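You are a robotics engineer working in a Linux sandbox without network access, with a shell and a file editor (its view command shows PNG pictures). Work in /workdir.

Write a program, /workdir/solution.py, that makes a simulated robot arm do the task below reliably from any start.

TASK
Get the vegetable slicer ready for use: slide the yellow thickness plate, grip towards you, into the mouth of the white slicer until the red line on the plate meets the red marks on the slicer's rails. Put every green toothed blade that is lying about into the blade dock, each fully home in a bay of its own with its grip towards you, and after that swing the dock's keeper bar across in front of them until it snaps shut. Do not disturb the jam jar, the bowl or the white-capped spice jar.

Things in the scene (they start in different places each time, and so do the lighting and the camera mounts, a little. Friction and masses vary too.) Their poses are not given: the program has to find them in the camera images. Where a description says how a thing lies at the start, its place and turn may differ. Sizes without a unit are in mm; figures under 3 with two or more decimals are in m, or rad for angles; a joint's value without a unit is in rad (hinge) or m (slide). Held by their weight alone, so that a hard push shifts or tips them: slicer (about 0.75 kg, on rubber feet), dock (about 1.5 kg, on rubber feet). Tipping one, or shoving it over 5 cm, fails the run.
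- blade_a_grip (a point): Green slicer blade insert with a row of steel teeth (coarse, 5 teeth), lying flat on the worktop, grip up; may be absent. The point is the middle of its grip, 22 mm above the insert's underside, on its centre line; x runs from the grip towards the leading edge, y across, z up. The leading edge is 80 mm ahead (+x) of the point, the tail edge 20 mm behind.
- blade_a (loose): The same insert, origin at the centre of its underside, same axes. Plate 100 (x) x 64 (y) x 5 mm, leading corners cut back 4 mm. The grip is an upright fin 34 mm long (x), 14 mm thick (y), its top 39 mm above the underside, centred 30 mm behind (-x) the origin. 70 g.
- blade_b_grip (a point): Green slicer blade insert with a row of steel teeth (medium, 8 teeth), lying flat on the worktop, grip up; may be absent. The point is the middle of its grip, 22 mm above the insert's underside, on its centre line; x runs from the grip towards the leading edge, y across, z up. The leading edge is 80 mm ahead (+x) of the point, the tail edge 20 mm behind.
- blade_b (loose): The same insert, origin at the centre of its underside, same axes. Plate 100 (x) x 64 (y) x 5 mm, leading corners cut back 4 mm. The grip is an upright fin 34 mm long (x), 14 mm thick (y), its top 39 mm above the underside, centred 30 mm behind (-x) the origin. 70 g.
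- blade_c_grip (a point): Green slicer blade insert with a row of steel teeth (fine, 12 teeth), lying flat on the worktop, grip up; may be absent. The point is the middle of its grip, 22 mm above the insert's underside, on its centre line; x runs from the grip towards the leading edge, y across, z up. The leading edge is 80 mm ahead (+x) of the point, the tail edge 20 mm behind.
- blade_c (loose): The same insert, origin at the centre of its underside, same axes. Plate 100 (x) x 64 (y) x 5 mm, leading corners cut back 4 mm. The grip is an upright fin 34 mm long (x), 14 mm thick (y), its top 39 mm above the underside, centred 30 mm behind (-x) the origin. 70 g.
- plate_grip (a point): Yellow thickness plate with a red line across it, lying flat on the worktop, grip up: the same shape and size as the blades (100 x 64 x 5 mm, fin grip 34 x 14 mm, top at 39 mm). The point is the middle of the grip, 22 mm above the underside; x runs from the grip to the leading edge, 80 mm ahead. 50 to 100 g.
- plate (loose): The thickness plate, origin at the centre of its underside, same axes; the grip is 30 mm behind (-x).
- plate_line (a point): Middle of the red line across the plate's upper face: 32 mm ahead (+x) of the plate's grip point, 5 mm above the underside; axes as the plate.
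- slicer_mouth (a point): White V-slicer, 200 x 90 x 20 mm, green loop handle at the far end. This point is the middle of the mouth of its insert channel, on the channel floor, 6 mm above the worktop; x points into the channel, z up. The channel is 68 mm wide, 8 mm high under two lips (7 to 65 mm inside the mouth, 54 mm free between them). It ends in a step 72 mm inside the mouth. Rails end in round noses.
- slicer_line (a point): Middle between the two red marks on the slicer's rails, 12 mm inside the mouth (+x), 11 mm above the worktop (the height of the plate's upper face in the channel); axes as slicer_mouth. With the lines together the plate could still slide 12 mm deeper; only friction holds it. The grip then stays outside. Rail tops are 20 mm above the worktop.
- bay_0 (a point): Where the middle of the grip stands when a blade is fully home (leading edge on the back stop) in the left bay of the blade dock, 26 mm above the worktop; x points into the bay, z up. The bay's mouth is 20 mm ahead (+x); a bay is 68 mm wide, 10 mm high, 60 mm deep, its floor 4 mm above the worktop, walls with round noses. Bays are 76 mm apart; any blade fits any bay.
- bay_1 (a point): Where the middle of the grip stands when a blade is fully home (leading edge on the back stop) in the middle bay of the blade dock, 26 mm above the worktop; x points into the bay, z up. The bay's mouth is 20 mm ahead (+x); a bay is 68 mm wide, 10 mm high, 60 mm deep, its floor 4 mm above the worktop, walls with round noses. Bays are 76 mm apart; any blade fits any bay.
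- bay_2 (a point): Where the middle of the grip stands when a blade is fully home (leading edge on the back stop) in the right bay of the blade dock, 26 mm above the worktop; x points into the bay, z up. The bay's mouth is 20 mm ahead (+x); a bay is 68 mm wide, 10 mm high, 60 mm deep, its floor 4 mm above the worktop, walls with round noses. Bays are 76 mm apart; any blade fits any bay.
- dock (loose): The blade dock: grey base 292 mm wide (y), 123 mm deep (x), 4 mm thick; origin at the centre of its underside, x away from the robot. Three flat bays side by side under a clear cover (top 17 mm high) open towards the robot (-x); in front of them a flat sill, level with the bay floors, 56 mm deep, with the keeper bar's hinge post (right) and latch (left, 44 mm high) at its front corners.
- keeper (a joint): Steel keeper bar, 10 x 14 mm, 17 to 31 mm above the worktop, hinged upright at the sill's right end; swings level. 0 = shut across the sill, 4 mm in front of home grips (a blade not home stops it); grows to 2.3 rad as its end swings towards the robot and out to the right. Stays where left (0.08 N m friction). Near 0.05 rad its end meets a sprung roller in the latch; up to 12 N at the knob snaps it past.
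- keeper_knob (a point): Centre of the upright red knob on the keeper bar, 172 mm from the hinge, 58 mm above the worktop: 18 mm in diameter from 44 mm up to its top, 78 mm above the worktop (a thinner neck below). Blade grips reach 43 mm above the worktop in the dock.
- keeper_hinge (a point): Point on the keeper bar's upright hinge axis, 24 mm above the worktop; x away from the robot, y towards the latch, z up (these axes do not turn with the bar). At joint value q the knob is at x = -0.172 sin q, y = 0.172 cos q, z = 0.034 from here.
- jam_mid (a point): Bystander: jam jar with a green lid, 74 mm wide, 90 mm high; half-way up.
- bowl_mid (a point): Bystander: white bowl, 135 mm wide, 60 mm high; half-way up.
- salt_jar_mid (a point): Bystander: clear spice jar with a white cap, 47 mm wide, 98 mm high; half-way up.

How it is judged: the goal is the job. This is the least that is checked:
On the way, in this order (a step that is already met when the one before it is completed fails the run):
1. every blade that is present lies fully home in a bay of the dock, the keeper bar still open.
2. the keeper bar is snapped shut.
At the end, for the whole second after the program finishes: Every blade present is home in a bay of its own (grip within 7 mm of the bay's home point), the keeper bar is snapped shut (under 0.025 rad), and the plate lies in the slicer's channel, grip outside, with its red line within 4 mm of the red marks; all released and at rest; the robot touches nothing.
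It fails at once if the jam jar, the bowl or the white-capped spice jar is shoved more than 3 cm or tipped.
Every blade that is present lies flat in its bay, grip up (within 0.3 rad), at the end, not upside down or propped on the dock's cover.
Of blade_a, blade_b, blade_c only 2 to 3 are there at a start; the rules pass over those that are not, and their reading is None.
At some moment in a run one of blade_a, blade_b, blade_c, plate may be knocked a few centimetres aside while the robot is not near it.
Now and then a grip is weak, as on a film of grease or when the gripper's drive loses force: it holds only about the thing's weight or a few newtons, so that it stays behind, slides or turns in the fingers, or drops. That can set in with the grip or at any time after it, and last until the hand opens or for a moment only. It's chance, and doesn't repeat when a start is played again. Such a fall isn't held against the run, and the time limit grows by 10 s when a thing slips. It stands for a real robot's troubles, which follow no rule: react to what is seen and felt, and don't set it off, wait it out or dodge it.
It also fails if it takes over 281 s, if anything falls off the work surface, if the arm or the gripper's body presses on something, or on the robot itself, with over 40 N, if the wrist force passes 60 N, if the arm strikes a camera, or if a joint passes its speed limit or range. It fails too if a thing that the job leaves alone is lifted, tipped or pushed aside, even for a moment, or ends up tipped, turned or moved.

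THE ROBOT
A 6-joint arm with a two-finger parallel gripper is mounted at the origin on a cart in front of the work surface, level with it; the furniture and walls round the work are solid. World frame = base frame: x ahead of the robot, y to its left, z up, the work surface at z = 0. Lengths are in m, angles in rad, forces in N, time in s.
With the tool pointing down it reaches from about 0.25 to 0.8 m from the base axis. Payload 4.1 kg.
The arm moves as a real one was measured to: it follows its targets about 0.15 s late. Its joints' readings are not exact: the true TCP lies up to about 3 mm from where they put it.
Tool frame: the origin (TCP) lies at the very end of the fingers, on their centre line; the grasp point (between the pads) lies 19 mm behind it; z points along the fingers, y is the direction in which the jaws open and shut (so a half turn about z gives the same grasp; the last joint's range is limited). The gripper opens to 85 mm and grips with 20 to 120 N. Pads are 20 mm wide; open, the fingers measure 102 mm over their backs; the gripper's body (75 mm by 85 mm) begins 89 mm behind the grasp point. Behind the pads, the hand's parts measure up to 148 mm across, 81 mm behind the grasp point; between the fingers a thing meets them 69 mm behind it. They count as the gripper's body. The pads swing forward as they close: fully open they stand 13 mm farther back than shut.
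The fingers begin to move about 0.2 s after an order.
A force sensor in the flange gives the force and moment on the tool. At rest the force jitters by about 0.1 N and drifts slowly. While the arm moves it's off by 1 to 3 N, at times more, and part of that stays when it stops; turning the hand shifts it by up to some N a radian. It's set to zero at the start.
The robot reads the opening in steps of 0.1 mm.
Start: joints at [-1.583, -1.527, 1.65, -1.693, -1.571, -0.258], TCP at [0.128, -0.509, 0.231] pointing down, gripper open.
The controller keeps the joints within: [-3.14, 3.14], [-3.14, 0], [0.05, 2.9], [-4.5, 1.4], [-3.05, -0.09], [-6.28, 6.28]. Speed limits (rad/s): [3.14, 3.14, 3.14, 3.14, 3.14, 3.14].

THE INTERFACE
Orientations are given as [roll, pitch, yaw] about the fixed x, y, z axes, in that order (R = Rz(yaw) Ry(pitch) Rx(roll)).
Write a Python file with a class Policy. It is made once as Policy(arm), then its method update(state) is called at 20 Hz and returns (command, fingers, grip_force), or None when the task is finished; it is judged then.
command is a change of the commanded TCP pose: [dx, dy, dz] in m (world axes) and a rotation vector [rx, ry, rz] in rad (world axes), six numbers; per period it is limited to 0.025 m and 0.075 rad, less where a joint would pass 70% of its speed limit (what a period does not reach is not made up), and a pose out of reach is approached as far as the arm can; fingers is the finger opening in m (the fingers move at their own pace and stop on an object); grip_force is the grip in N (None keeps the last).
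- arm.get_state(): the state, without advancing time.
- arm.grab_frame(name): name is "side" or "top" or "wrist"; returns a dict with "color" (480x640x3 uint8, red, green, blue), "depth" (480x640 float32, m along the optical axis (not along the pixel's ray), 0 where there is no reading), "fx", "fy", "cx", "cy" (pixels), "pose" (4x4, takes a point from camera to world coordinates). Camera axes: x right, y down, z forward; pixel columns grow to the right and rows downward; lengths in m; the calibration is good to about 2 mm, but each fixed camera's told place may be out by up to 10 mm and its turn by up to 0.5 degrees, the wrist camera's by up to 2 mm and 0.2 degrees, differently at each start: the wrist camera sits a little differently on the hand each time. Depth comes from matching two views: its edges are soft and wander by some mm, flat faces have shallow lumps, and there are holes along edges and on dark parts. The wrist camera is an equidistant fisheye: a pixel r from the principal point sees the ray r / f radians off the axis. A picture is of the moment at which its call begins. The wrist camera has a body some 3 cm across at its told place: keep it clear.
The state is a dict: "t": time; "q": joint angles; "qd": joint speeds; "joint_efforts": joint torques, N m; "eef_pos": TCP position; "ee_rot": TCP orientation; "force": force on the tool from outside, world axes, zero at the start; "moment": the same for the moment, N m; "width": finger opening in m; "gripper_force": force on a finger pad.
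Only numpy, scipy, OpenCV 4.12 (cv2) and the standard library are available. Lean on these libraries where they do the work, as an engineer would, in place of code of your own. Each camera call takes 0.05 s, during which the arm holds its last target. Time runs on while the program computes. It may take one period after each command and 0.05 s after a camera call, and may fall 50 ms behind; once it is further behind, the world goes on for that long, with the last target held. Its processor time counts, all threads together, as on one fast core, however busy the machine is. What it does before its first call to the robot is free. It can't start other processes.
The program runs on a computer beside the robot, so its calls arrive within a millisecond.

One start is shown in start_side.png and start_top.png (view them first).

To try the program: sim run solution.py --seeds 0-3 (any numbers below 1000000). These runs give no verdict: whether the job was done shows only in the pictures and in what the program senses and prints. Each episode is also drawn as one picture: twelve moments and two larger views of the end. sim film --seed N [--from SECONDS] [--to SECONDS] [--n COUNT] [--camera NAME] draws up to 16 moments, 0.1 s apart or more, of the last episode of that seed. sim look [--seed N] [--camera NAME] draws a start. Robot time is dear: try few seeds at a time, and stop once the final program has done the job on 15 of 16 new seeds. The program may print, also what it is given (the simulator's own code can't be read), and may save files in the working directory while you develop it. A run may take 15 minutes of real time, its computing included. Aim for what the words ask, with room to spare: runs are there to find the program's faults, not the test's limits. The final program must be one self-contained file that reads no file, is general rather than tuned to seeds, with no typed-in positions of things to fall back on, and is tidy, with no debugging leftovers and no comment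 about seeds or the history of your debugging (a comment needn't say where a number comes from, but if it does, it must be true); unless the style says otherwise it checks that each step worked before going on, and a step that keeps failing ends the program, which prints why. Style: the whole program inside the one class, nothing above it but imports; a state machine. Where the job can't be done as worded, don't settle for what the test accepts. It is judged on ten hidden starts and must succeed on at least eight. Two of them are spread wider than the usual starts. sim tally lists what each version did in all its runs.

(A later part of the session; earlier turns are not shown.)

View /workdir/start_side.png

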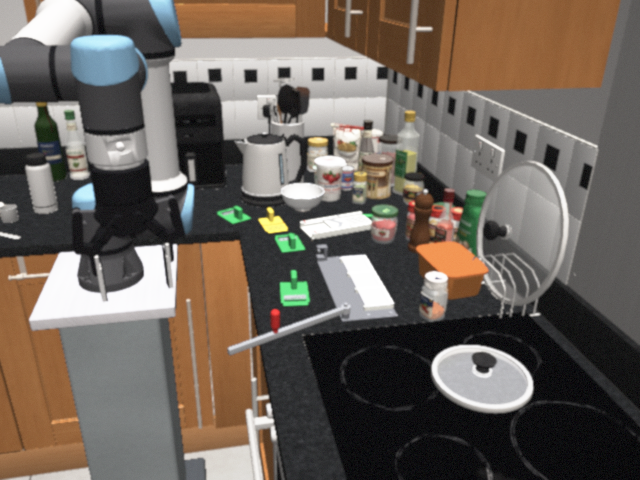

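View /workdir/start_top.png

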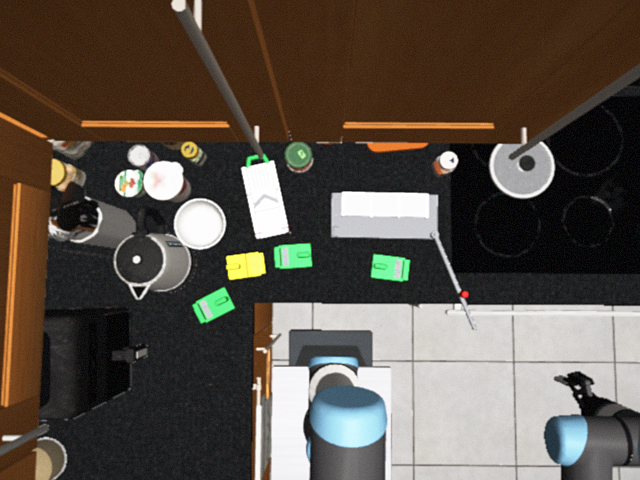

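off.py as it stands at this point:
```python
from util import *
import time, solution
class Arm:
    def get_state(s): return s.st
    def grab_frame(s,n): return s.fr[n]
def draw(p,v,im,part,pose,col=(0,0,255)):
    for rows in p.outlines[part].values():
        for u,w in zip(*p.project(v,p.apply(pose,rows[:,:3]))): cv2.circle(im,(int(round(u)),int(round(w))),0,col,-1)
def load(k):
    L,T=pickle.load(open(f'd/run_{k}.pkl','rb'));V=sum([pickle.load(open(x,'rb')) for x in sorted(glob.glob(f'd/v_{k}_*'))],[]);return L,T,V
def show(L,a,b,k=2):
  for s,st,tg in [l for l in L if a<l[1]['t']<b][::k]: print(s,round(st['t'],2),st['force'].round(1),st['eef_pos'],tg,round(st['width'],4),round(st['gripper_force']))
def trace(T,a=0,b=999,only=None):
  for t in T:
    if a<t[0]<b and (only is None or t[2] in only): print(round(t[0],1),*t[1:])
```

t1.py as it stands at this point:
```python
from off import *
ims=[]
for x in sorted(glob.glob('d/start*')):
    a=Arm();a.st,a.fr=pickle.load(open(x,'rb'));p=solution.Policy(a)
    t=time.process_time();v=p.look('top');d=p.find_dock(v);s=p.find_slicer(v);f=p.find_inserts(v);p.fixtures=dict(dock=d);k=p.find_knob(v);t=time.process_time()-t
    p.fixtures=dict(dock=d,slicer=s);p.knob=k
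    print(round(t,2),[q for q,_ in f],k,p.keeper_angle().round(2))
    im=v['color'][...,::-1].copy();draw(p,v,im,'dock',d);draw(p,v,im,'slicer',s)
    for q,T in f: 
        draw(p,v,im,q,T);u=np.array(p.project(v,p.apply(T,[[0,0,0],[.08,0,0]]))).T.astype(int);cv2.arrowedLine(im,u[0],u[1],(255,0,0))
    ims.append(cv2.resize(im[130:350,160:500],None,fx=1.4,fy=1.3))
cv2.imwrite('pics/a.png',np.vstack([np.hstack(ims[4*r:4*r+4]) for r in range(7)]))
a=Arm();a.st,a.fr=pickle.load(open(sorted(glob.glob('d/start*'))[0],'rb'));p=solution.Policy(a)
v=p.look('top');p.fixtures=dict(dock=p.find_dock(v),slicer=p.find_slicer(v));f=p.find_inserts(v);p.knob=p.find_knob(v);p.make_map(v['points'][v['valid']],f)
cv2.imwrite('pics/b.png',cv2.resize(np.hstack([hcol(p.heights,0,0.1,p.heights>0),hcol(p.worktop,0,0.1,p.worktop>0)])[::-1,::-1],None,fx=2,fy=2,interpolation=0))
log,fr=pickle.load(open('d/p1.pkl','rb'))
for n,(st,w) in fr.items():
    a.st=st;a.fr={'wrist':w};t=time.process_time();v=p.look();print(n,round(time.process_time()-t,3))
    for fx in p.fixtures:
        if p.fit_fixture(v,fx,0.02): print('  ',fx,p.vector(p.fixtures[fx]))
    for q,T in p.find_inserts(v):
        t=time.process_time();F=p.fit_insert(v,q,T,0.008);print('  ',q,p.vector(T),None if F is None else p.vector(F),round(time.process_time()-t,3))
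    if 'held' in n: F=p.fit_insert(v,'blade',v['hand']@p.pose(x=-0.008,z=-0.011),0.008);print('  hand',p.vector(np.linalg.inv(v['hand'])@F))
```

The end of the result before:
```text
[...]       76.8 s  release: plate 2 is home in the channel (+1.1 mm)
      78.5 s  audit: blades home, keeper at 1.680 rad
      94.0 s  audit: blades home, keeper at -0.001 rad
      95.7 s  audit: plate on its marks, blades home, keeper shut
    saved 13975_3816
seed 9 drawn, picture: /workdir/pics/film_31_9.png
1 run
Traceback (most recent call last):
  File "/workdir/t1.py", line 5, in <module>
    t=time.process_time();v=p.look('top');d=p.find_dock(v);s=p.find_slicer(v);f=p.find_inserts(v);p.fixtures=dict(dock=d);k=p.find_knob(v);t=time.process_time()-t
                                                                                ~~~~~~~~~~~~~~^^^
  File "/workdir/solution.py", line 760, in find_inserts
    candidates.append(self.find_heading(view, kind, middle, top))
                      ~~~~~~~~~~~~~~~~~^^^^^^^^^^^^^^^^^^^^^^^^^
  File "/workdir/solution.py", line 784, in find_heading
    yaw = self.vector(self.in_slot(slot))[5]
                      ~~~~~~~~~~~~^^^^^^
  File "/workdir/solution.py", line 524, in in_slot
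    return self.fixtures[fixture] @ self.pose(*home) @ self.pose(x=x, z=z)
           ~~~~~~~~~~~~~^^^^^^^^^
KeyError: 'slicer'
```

```bash
cd /workdir; sed -i 's/f=p.find_inserts(v);p.fixtures=dict(dock=d);/p.fixtures=dict(dock=d,slicer=s);f=p.find_inserts(v);/' t1.py; python3 t1.py | head -28 | cut -d'[' -f2 | cut -d']' -f1 | sort | uniq -c; python3 -c "
from off import *
L,T,V=load('13975_3816');trace(T)
show(L,19.3,21,2);print();show(L,49,54,4);print();show(L,59,61,3);print();show(L,87,93,3)"
```

View /workdir/pics/film_31_9.png

```text
     17 'blade', 'blade', 'blade', 'plate'
     11 'blade', 'blade', 'plate'
3.6 survey dock True [ 0.5824 -0.1171  0.      0.      0.      0.0256]
5.3 survey slicer True [0.536  0.1729 0.     0.     0.     0.3114]
10.5 pick grasp True [ 0.0003 -0.0019 -0.0116  0.004  -0.0043  0.0133] [-0.1393 -0.0169 -0.0041  0.0015 -0.0008  1.4891]
10.5 carry height 0.014 0.09905283798899339
11.3 carry grasp True [ 0.0002 -0.0019 -0.0116  0.0012 -0.0023  0.0118] [-0.1393 -0.017   0.0098 -0.0012  0.001   1.4876]
14.1 align grasp True [ 0.0001 -0.0019 -0.0115  0.0017 -0.0006  0.0121] [-0.0742  0.0001  0.0098  0.0027  0.0017  0.0007]
14.1 align dock True [ 0.5821 -0.117   0.      0.      0.      0.0277]
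14.8 align grasp True [ 0.0001 -0.0019 -0.0116  0.0003 -0.0019  0.0137] [-0.0741  0.      0.0053 -0.0013 -0.0011  0.0015]
14.8 align dock True [ 0.5821 -0.1166  0.      0.      0.      0.0277]
15.5 align grasp True [ 0.0001 -0.0018 -0.0115  0.003  -0.0021  0.0115] [-0.0741  0.0001  0.0015  0.0028 -0.0001 -0.002 ]
15.5 align dock True [ 0.5821 -0.1165  0.      0.      0.      0.0271]
22.7 release dock True [ 0.5823 -0.1172  0.      0.      0.      0.0254]
22.7 release inspect [('blade 1', 'right bay', array([-0.0013,  0.001 ,  0.0004, -0.0048, -0.016 ,  0.0023]))]
27.5 pick grasp True [ 0.0003 -0.0021 -0.0116 -0.0035 -0.0013  0.0126] [-0.1218  0.248  -0.004  -0.0011  0.0003  1.1502]
27.5 carry height 0.0530000014603138 1.0487121545070424
28.9 carry grasp True [ 0.0003 -0.0022 -0.0115  0.0003 -0.0008  0.0121] [-0.1218  0.2479  0.0487  0.0026  0.0009  1.1497]
32.6 align grasp True [ 0.0002 -0.0021 -0.0115 -0.003  -0.0003  0.0139] [-0.0744  0.      0.0498 -0.0014 -0.0018  0.0022]
32.6 align dock True [ 0.5824 -0.1177  0.      0.      0.      0.0257]
34.2 align grasp True [ 0.0002 -0.0021 -0.0116 -0.0028 -0.0018  0.0137] [-0.0741  0.0001  0.0055  0.0002 -0.0012 -0.0003]
34.2 align dock True [ 0.5826 -0.1168  0.      0.      0.      0.0253]
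34.9 align grasp True [ 0.0002 -0.0021 -0.0116 -0.0029 -0.0003  0.0129] [-0.0741 -0.      0.0014  0.0001  0.0014 -0.0007]
34.9 align dock True [ 0.5825 -0.1168  0.      0.      0.      0.0254]
42.1 release dock True [ 0.5825 -0.1172  0.      0.      0.      0.0256]
42.1 release inspect [('blade 0', 'middle bay', array([-0.0004,  0.0009,  0.0003,  0.0019,  0.0058, -0.0006])), ('blade 1', 'right bay', array([-0.0004,  0.0014,  0.0004, -0.0052, -0.0115, -0.0062]))]
47.5 pick grasp True [-0.0002 -0.0018 -0.0114  0.0047  0.0024  0.0107] [-0.1424 -0.0113 -0.0059  0.0009  0.0007 -1.7044]
47.5 carry height 0.014 0.07019074346007995
48.4 carry grasp True [-0.0002 -0.0019 -0.0114  0.0018  0.0038  0.0115] [-0.1425 -0.0113  0.0079 -0.0023  0.0021 -1.7035]
51.5 align grasp True [-0.0002 -0.0019 -0.0114 -0.0003  0.0033  0.0115] [-0.0741 -0.0001  0.0076 -0.0011  0.0023 -0.0004]
51.5 align slicer True [0.5358 0.1733 0.     0.     0.     0.3102]
52.2 align grasp True [-0.0002 -0.0019 -0.0114  0.0017  0.0043  0.0117] [-0.0741 -0.      0.0053  0.0018  0.0012  0.0002]
52.2 align slicer True [0.5358 0.1734 0.     0.     0.     0.3104]
52.9 align grasp False [-0.0027 -0.0019 -0.013   0.0002  0.0765 -0.0002] [-0.0765  0.0001 -0.0003 -0.0012  0.0723 -0.012 ]
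59.2 pick grasp True [ 0.     -0.0018 -0.0112  0.0004 -0.0002  0.0005] [-0.0743 -0.0021 -0.0059  0.0005  0.0014 -0.0097]
59.2 carry height 0.014 0.014406450766335392
60.1 carry grasp False [-0.0044 -0.0018 -0.0135  0.      0.1429 -0.0026] [-0.0788 -0.0021  0.0055  0.      0.1446 -0.0128]
66.7 pick grasp True [ 0.0001 -0.0019 -0.0114  0.0018  0.0022  0.011 ] [-0.0743 -0.0044 -0.006   0.0008  0.0011  0.0018]
66.7 carry height 0.014 0.016455836710557274
67.5 carry grasp True [ 0.0001 -0.002  -0.0115 -0.0021  0.0014  0.0107] [-0.0743 -0.0045  0.0078 -0.0033  0.0004  0.0014]
68.3 align grasp True [ 0.0001 -0.002  -0.0115 -0.0012  0.0009  0.0098] [-0.0741 -0.0001  0.0079  0.0009 -0.0002 -0.0008]
68.3 align slicer True [0.5358 0.1733 0.     0.     0.     0.3106]
69.0 align grasp True [ 0.0001 -0.002  -0.0114 -0.0006  0.0032  0.0104] [-0.0741 -0.      0.0054  0.0008  0.0025  0.0006]
69.0 align slicer True [0.5358 0.1733 0.     0.     0.     0.3102]
69.8 align grasp True [ 0.0001 -0.002  -0.0115  0.0001  0.0008  0.0096] [-0.0741  0.      0.0013  0.0007 -0.0022 -0.0008]
69.8 align slicer True [0.5358 0.1733 0.     0.     0.     0.3114]
73.6 slide slicer True [0.5357 0.1732 0.     0.     0.     0.3116]
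73.6 slide grasp True [ 0.0001 -0.0018 -0.0115 -0.0002  0.0003  0.011 ] [-0.0031  0.0002  0.0011 -0.0001  0.      0.0013]
74.5 slide slicer True [0.5357 0.1732 0.     0.     0.     0.3113]
74.5 slide grasp True [ 0.0001 -0.0018 -0.0115 -0.0015  0.0018  0.0113] [ 0.0008 -0.      0.0012 -0.0014  0.0017  0.0005]
76.8 release slicer True [0.5358 0.1728 0.     0.     0.     0.3105]
76.8 release inspect [('plate 2', 'channel', array([ 0.0011, -0.0001,  0.0004, -0.0035, -0.0009,  0.0009]))]
78.5 audit dock True [ 0.5822 -0.1173  0.      0.      0.      0.0253]
78.5 audit inspect [('blade 0', 'middle bay', array([-0.0009,  0.0009,  0.0003, -0.002 ,  0.0004, -0.0005])), ('blade 1', 'right bay', array([-0.001 ,  0.0009,  0.0004, -0.0042, -0.0093,  0.0035]))]
94.0 audit dock True [ 0.5849 -0.1172  0.      0.      0.      0.0207]
94.0 audit inspect [('blade 0', 'middle bay', array([-0.0001,  0.0009,  0.0003,  0.0021, -0.0016,  0.0028])), ('blade 1', 'right bay', array([-0.0009,  0.0015,  0.0005, -0.0033,  0.0021, -0.0059]))]
95.7 audit slicer True [0.5357 0.1729 0.     0.     0.     0.3105]
95.7 audit inspect [('plate 2', 'channel', array([ 0.0012, -0.0001,  0.0003,  0.0008, -0.0036,  0.0016]))]
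slide 19.33 [-1.5  2.7 -1.1] [ 0.5555 -0.1913  0.0197] [ 0.5559 -0.1913  0.0197 -0.0082  0.0024  0.0156] 0.0106 60
slide 19.43 [-1.6  2.8 -1.1] [ 0.5556 -0.1913  0.0197] [ 0.5562 -0.1913  0.0197 -0.0082  0.0024  0.0156] 0.0106 60
slide 19.53 [-1.6  2.8 -1.1] [ 0.5559 -0.1913  0.0197] [ 0.5565 -0.1913  0.0197 -0.0082  0.0024  0.0156] 0.0106 60
slide 19.63 [-1.9  2.9 -1. ] [ 0.5561 -0.1913  0.0197] [ 0.5568 -0.1913  0.0197 -0.0082  0.0024  0.0156] 0.0106 60
slide 19.73 [-2.   2.8 -0.9] [ 0.5564 -0.1913  0.0197] [ 0.5571 -0.1913  0.0197 -0.0082  0.0024  0.0156] 0.0106 60
slide 19.83 [-1.9  2.8 -0.9] [ 0.5567 -0.1912  0.0197] [ 0.5574 -0.1912  0.0197 -0.0082  0.0024  0.0156] 0.0106 60
slide 19.93 [-1.5  2.8 -1.1] [ 0.557  -0.1912  0.0197] [ 0.5576 -0.1912  0.0197 -0.0082  0.0024  0.0156] 0.0106 60
slide 20.03 [-1.8  2.9 -1.1] [ 0.5573 -0.1912  0.0197] [ 0.5579 -0.1912  0.0197 -0.0082  0.0024  0.0156] 0.0106 60
slide 20.13 [-1.9  2.8 -1.3] [ 0.5576 -0.1912  0.0197] [ 0.5582 -0.1912  0.0197 -0.0082  0.0024  0.0156] 0.0106 60
slide 20.23 [-3.3  2.8 -0.7] [ 0.5578 -0.1912  0.0197] [ 0.5585 -0.1912  0.0197 -0.0082  0.0024  0.0156] 0.0106 60
slide 20.33 [-5.   3.  -0.3] [ 0.5579 -0.1912  0.0196] [ 0.5579 -0.1912  0.0194 -0.0081  0.0031  0.0155] 0.0106 60
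slide 20.43 [-3.8  2.6 -0.4] [ 0.5578 -0.1913  0.0195] [ 0.5579 -0.1912  0.019  -0.0081  0.0031  0.0155] 0.0106 60
slide 20.53 [-3.3  2.5 -0.5] [ 0.5578 -0.1913  0.0192] [ 0.5579 -0.1912  0.0185 -0.0081  0.0031  0.0155] 0.0106 60
release 20.63 [-5.8  3.3  5.7] [ 0.5578 -0.1913  0.019 ] [ 0.5578 -0.1913  0.0191 -0.0081  0.0034  0.0154] 0.0106 60
release 20.73 [-3.4  2.8  1.4] [ 0.5577 -0.1913  0.019 ] [ 0.5578 -0.1913  0.0191 -0.0081  0.0034  0.0154] 0.0106 60
release 20.83 [-2.9  2.7  0.5] [ 0.5577 -0.1913  0.0191] [ 0.5578 -0.1913  0.0191 -0.0081  0.0034  0.0154] 0.0106 60
release 20.93 [-1.5  2.6  0.1] [ 0.5577 -0.1913  0.0191] [ 0.5578 -0.1913  0.0191 -0.0081  0.0034  0.0154] 0.024 0

carry 49.02 [ 0.1 -0.6 -1.3] [0.3916 0.1155 0.028 ] [ 0.3954  0.1176  0.028  -0.0053 -0.0064 -1.158 ] 0.0106 60
carry 49.23 [-1.3 -0.4 -1. ] [0.3958 0.1178 0.028 ] [ 0.4017  0.1212  0.028  -0.0055 -0.0061 -0.9785] 0.0106 60
carry 49.48 [-0.7  1.1 -1.3] [0.4022 0.1215 0.028 ] [ 0.409   0.1253  0.028  -0.0057 -0.0058 -0.772 ] 0.0106 60
carry 49.73 [-1.3  1.  -1.5] [0.4097 0.1257 0.0279] [ 0.4166  0.1296  0.028  -0.0059 -0.0053 -0.552 ] 0.0106 60
carry 49.98 [-1.2  1.7 -1.2] [0.4178 0.1303 0.0279] [ 0.4243  0.1339  0.028  -0.006  -0.0046 -0.3321] 0.0106 60
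carry 50.23 [-1.   2.3 -0.7] [0.426  0.1349 0.0279] [ 0.4314  0.1379  0.0279 -0.0061 -0.0039 -0.1255] 0.0106 60
carry 50.42 [-1.2  2.7 -0.8] [0.4316 0.138  0.0279] [ 0.4377  0.1414  0.0279 -0.0062 -0.0032  0.0542] 0.0106 60
carry 50.67 [-1.9  2.9 -1.4] [0.4379 0.1415 0.0279] [ 0.4425  0.144   0.0279 -0.0063 -0.0026  0.1936] 0.0106 60
carry 50.92 [-2.6  2.7 -1.3] [0.4427 0.1442 0.0278] [ 0.4454  0.1457  0.0279 -0.0063 -0.0022  0.2791] 0.0106 60
align 51.17 [-2.4  2.7 -1. ] [0.4455 0.1457 0.0278] [ 0.4461  0.146   0.0279 -0.0063 -0.0021  0.2999] 0.0106 60
align 51.38 [-2.5  2.8 -1.3] [0.446  0.146  0.0278] [ 0.4461  0.146   0.0279 -0.0063 -0.0021  0.2999] 0.0106 60
align 51.62 [-2.8  2.9 -1.1] [0.446  0.146  0.0278] [ 0.446   0.1462  0.0273 -0.006  -0.0027  0.2996] 0.0106 60
align 51.88 [-2.8  3.  -0.9] [0.4459 0.1462 0.0269] [ 0.4459  0.1465  0.0258 -0.0053 -0.004   0.2989] 0.0106 60
align 52.08 [-2.5  3.1 -1. ] [0.4458 0.1465 0.0258] [ 0.4458  0.1466  0.0255 -0.0051 -0.0043  0.2987] 0.0106 60
align 52.33 [-2.4  2.6 -0.9] [0.4458 0.1466 0.0255] [ 0.4458  0.1466  0.0246 -0.0056 -0.0045  0.2987] 0.0106 60
align 52.52 [-2.2  2.9 -1. ] [0.4458 0.1466 0.0244] [ 0.4458  0.1466  0.0226 -0.0065 -0.005   0.2987] 0.0106 60
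align 52.73 [-2.6  2.9 -0.5] [0.4458 0.1466 0.0225] [ 0.4458  0.1466  0.0216 -0.0069 -0.0053  0.2987] 0.0134 12
set_down 52.92 [-2.4  3.1 -0.7] [0.4458 0.1466 0.0216] [ 0.4458  0.1466  0.0216 -0.0069 -0.0053  0.2987] 0.0132 14
set_down 53.17 [-2.5  2.9 -0.7] [0.4458 0.1466 0.0215] [ 0.4458  0.1466  0.021  -0.0069 -0.0053  0.2987] 0.0132 14
set_down 53.38 [-2.1  2.9 -0.8] [0.4458 0.1466 0.0208] [ 0.4458  0.1466  0.0188 -0.0069 -0.0053  0.2987] 0.0132 14
set_down 53.58 [-2.6  3.3 -0.7] [0.4458 0.1466 0.0187] [ 0.4458  0.1466  0.0165 -0.0069 -0.0053  0.2987] 0.0132 14
set_down 53.77 [-2.   2.9  1.4] [0.4458 0.1466 0.0165] [ 0.4458  0.1466  0.0143 -0.0069 -0.0053  0.2987] 0.0132 14
release 53.98 [-2.2  3.3  1.4] [0.4459 0.1466 0.0147] [ 0.4458  0.1466  0.0143 -0.0069 -0.0053  0.2987] 0.0132 15

pick 59.02 [-2.2  3.   0.6] [0.4461 0.1444 0.0141] [ 0.446   0.1444  0.014  -0.0054  0.0009  0.3002] 0.0134 11
carry 59.17 [-2.5  3.4  1.1] [0.4461 0.1443 0.014 ] [ 0.446   0.1444  0.0145 -0.0054  0.0009  0.3002] 0.0134 11
carry 59.38 [-2.4  3.7 -0.9] [0.4459 0.1443 0.0144] [ 0.446   0.1444  0.0198 -0.0054  0.0008  0.3002] 0.0134 10
carry 59.58 [-2.2  3.4 -1.9] [0.4459 0.1444 0.0192] [ 0.446   0.1444  0.0262 -0.0055  0.0007  0.3002] 0.0134 10
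carry 59.73 [-2.3  3.4 -1. ] [0.446  0.1444 0.0244] [ 0.446   0.1444  0.0279 -0.0055  0.0006  0.3002] 0.0134 10
carry 59.88 [-2.3  3.2 -1.3] [0.4461 0.1444 0.0273] [ 0.446   0.1444  0.0279 -0.0055  0.0006  0.3002] 0.0134 10
carry 60.02 [-2.3  3.3 -1.5] [0.446  0.1444 0.0278] [ 0.446   0.1444  0.0279 -0.0055  0.0006  0.3002] 0.0134 10
set_down 60.23 [-2.4  3.3 -1.6] [0.446  0.1444 0.0279] [ 0.446   0.1444  0.0279 -0.0055  0.0006  0.3002] 0.0134 10
set_down 60.38 [-2.3  3.4 -1.4] [0.446  0.1444 0.0279] [ 0.446   0.1444  0.0268 -0.0055  0.0006  0.3002] 0.0134 10
set_down 60.52 [-2.2  3.5 -1.1] [0.446  0.1444 0.0271] [ 0.446   0.1444  0.0251 -0.0055  0.0006  0.3002] 0.0134 10
set_down 60.67 [-2.3  3.3 -0.9] [0.446  0.1444 0.0255] [ 0.446   0.1444  0.0233 -0.0055  0.0006  0.3002] 0.0134 10
set_down 60.83 [-2.4  2.9 -0.9] [0.446  0.1444 0.0238] [ 0.446   0.1444  0.0216 -0.0055  0.0006  0.3002] 0.0134 10
set_down 60.98 [-2.4  3.1 -0. ] [0.446  0.1444 0.022 ] [ 0.446   0.1444  0.0198 -0.0055  0.0006  0.3002] 0.0134 10

shut_keeper 87.03 [-1.4 -1.1 -0.2] [ 0.4915 -0.0827  0.0538] [ 0.4928 -0.0823  0.0538 -0.002  -0.004  -1.4398] -0.0 0
shut_keeper 87.17 [-1.4 -0.8 -0.3] [ 0.4925 -0.0824  0.0538] [ 0.4938 -0.082   0.0538 -0.0019 -0.004  -1.4458] -0.0 0
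shut_keeper 87.33 [-1.6 -0.7  0.3] [ 0.4935 -0.0822  0.0538] [ 0.4949 -0.0818  0.0538 -0.0019 -0.004  -1.4518] -0.0 0
shut_keeper 87.47 [-1.2 -1.   0. ] [ 0.4945 -0.0819  0.0538] [ 0.4959 -0.0815  0.0538 -0.0019 -0.004  -1.4578] -0.0 0
shut_keeper 87.62 [-1.7 -1.  -0.3] [ 0.4955 -0.0817  0.0538] [ 0.4969 -0.0813  0.0538 -0.0019 -0.004  -1.4638] -0.0 0
shut_keeper 87.78 [-1.3 -1.3 -0.3] [ 0.4966 -0.0815  0.0538] [ 0.4979 -0.0811  0.0538 -0.0018 -0.004  -1.4698] -0.0 0
shut_keeper 87.92 [-1.2 -0.8 -0.3] [ 0.4976 -0.0812  0.0538] [ 0.4989 -0.0809  0.0538 -0.0018 -0.0041 -1.4758] -0.0 0
shut_keeper 88.08 [-1.7 -1.1 -0.1] [ 0.4986 -0.081   0.0538] [ 0.4999 -0.0807  0.0538 -0.0018 -0.0041 -1.4818] -0.0 0
shut_keeper 88.22 [-1.7 -1.1 -0.1] [ 0.4996 -0.0808  0.0538] [ 0.5009 -0.0805  0.0538 -0.0018 -0.0041 -1.4878] -0.0 0
shut_keeper 88.38 [-1.7 -1.5  0.5] [ 0.5006 -0.0806  0.0538] [ 0.502  -0.0803  0.0538 -0.0018 -0.0041 -1.4938] -0.0 0
shut_keeper 88.53 [-1.3 -1.1  0.2] [ 0.5016 -0.0804  0.0538] [ 0.503  -0.0801  0.0538 -0.0017 -0.0041 -1.4998] -0.0 0
shut_keeper 88.67 [-1.7 -1.1 -0.1] [ 0.5027 -0.0802  0.0538] [ 0.504  -0.0799  0.0538 -0.0017 -0.0041 -1.5058] -0.0 0
shut_keeper 88.83 [-1.4 -1.1  0.3] [ 0.5037 -0.08    0.0538] [ 0.505  -0.0797  0.0538 -0.0017 -0.0041 -1.5118] -0.0 0
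shut_keeper 88.97 [-2.  -1.5  0.3] [ 0.5047 -0.0798  0.0538] [ 0.5061 -0.0796  0.0538 -0.0017 -0.0041 -1.5178] -0.0 0
shut_keeper 89.12 [-5.9 -2.3  2.4] [ 0.5054 -0.0797  0.0537] [ 0.5071 -0.0794  0.0538 -0.0016 -0.0041 -1.5238] -0.0 3
shut_keeper 89.28 [-9.4 -2.3  3.9] [ 0.5061 -0.0796  0.0536] [ 0.5081 -0.0792  0.0538 -0.0016 -0.0041 -1.5298] -0.0 4
shut_keeper 89.42 [-8.9 -2.1  3.2] [ 0.5071 -0.0795  0.0536] [ 0.5091 -0.0791  0.0538 -0.0016 -0.0042 -1.5358] -0.0 4
shut_keeper 89.58 [-7.7 -1.7  2.3] [ 0.5083 -0.0793  0.0536] [ 0.5102 -0.0789  0.0538 -0.0016 -0.0042 -1.5418] -0.0 3
shut_keeper 89.72 [-5.2 -1.4  1.5] [ 0.5094 -0.0791  0.0537] [ 0.5112 -0.0788  0.0538 -0.0015 -0.0042 -1.5478] -0.0 2
shut_keeper 89.88 [-3.4 -1.6  0.6] [ 0.5106 -0.079   0.0537] [ 0.5122 -0.0787  0.0538 -0.0015 -0.0042 -1.5538] -0.0 1
shut_keeper 90.03 [-2.  -1.2 -0.2] [ 0.5118 -0.0788  0.0538] [ 0.5132 -0.0785  0.0538 -0.0015 -0.0042 -1.5598] -0.0 0
shut_keeper 90.17 [-3.9 -1.1  1. ] [ 0.5128 -0.0787  0.0537] [ 0.5143 -0.0784  0.0538 -0.0015 -0.0042 -1.5658] -0.0 2
shut_keeper 90.33 [-10.2  -1.5   4.7] [ 0.5133 -0.0786  0.0536] [ 0.5153 -0.0783  0.0538 -0.0014 -0.0042 -1.5718] -0.0 5
shut_keeper 90.47 [-12.4  -0.9   6.4] [ 0.5141 -0.0785  0.0536] [ 0.5163 -0.0782  0.0538 -0.0014 -0.0042 -1.5778] -0.0 6
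shut_keeper 90.62 [-13.2  -1.1   6.6] [ 0.5151 -0.0783  0.0536] [ 0.5174 -0.0781  0.0538 -0.0014 -0.0042 -1.5838] -0.0 6
shut_keeper 90.78 [-13.2  -0.7   6.2] [ 0.5161 -0.0782  0.0536] [ 0.516  -0.0783  0.0538 -0.0014 -0.0042 -1.5757] -0.0 6
shut_keeper 90.92 [-5.  -0.3  2. ] [ 0.5157 -0.0783  0.0537] [ 0.5097 -0.0791  0.0538 -0.0016 -0.0042 -1.5391] -0.0 2
shut_keeper 91.08 [-1.  -0.6 -0.6] [ 0.5114 -0.0789  0.0538] [ 0.5045 -0.0798  0.0538 -0.0017 -0.0041 -1.5085] 0.0 0
audit 91.22 [-0.7 -0.3 -0.3] [ 0.5061 -0.0796  0.0538] [ 0.504  -0.0799  0.0596 -0.0015 -0.0036 -1.5058] 0.0 0
audit 91.38 [-0.1 -1.  -1. ] [ 0.5041 -0.0798  0.0581] [ 0.504  -0.0799  0.0807 -0.0007 -0.0017 -1.5058] 0.0 0
audit 91.53 [-0.8 -0.5 -0.7] [ 0.5041 -0.0799  0.0749] [ 0.504  -0.0799  0.0984 -0.0001 -0.0001 -1.5058] 0.0 0
audit 91.67 [-0.6 -0.4  0.1] [ 0.5043 -0.08    0.0929] [ 0.5039 -0.0802  0.1    -0.      0.     -1.4952] 0.0 0
audit 91.83 [-0.5 -0.4 -0.7] [ 0.5041 -0.0802  0.099 ] [ 0.5033 -0.0815  0.1001 -0.      0.     -1.443 ] 0.0 0
audit 91.97 [-0.4 -0.4 -0.7] [ 0.5035 -0.0812  0.0999] [ 0.5024 -0.0838  0.1002 -0.      0.     -1.3536] 0.0 0
audit 92.12 [-0.1  0.2 -1.1] [ 0.5026 -0.0832  0.1001] [ 0.5011 -0.0869  0.1004 -0.0001  0.     -1.2343] 0.0 0
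audit 92.28 [-0.2  0.9 -0.3] [ 0.5014 -0.086   0.1003] [ 0.4995 -0.0905  0.1005 -0.0003  0.0001 -1.0921] 0.0 0
audit 92.42 [-0.6  1.1 -0.3] [ 0.5    -0.0895  0.1005] [ 0.4978 -0.0946  0.1007 -0.0006  0.0002 -0.9344] 0.0 0
audit 92.58 [-0.7  1.7  0.7] [ 0.4983 -0.0934  0.1007] [ 0.496  -0.0989  0.101  -0.001   0.0004 -0.7682] 0.0 0
audit 92.72 [-0.1  0.9 -0.6] [ 0.4965 -0.0976  0.1009] [ 0.4942 -0.1032  0.1012 -0.0015  0.0005 -0.6009] 0.0 0
audit 92.88 [-0.5  1.8 -0.9] [ 0.4947 -0.1019  0.1011] [ 0.4924 -0.1073  0.1014 -0.002   0.0007 -0.4396] 0.0 0
```

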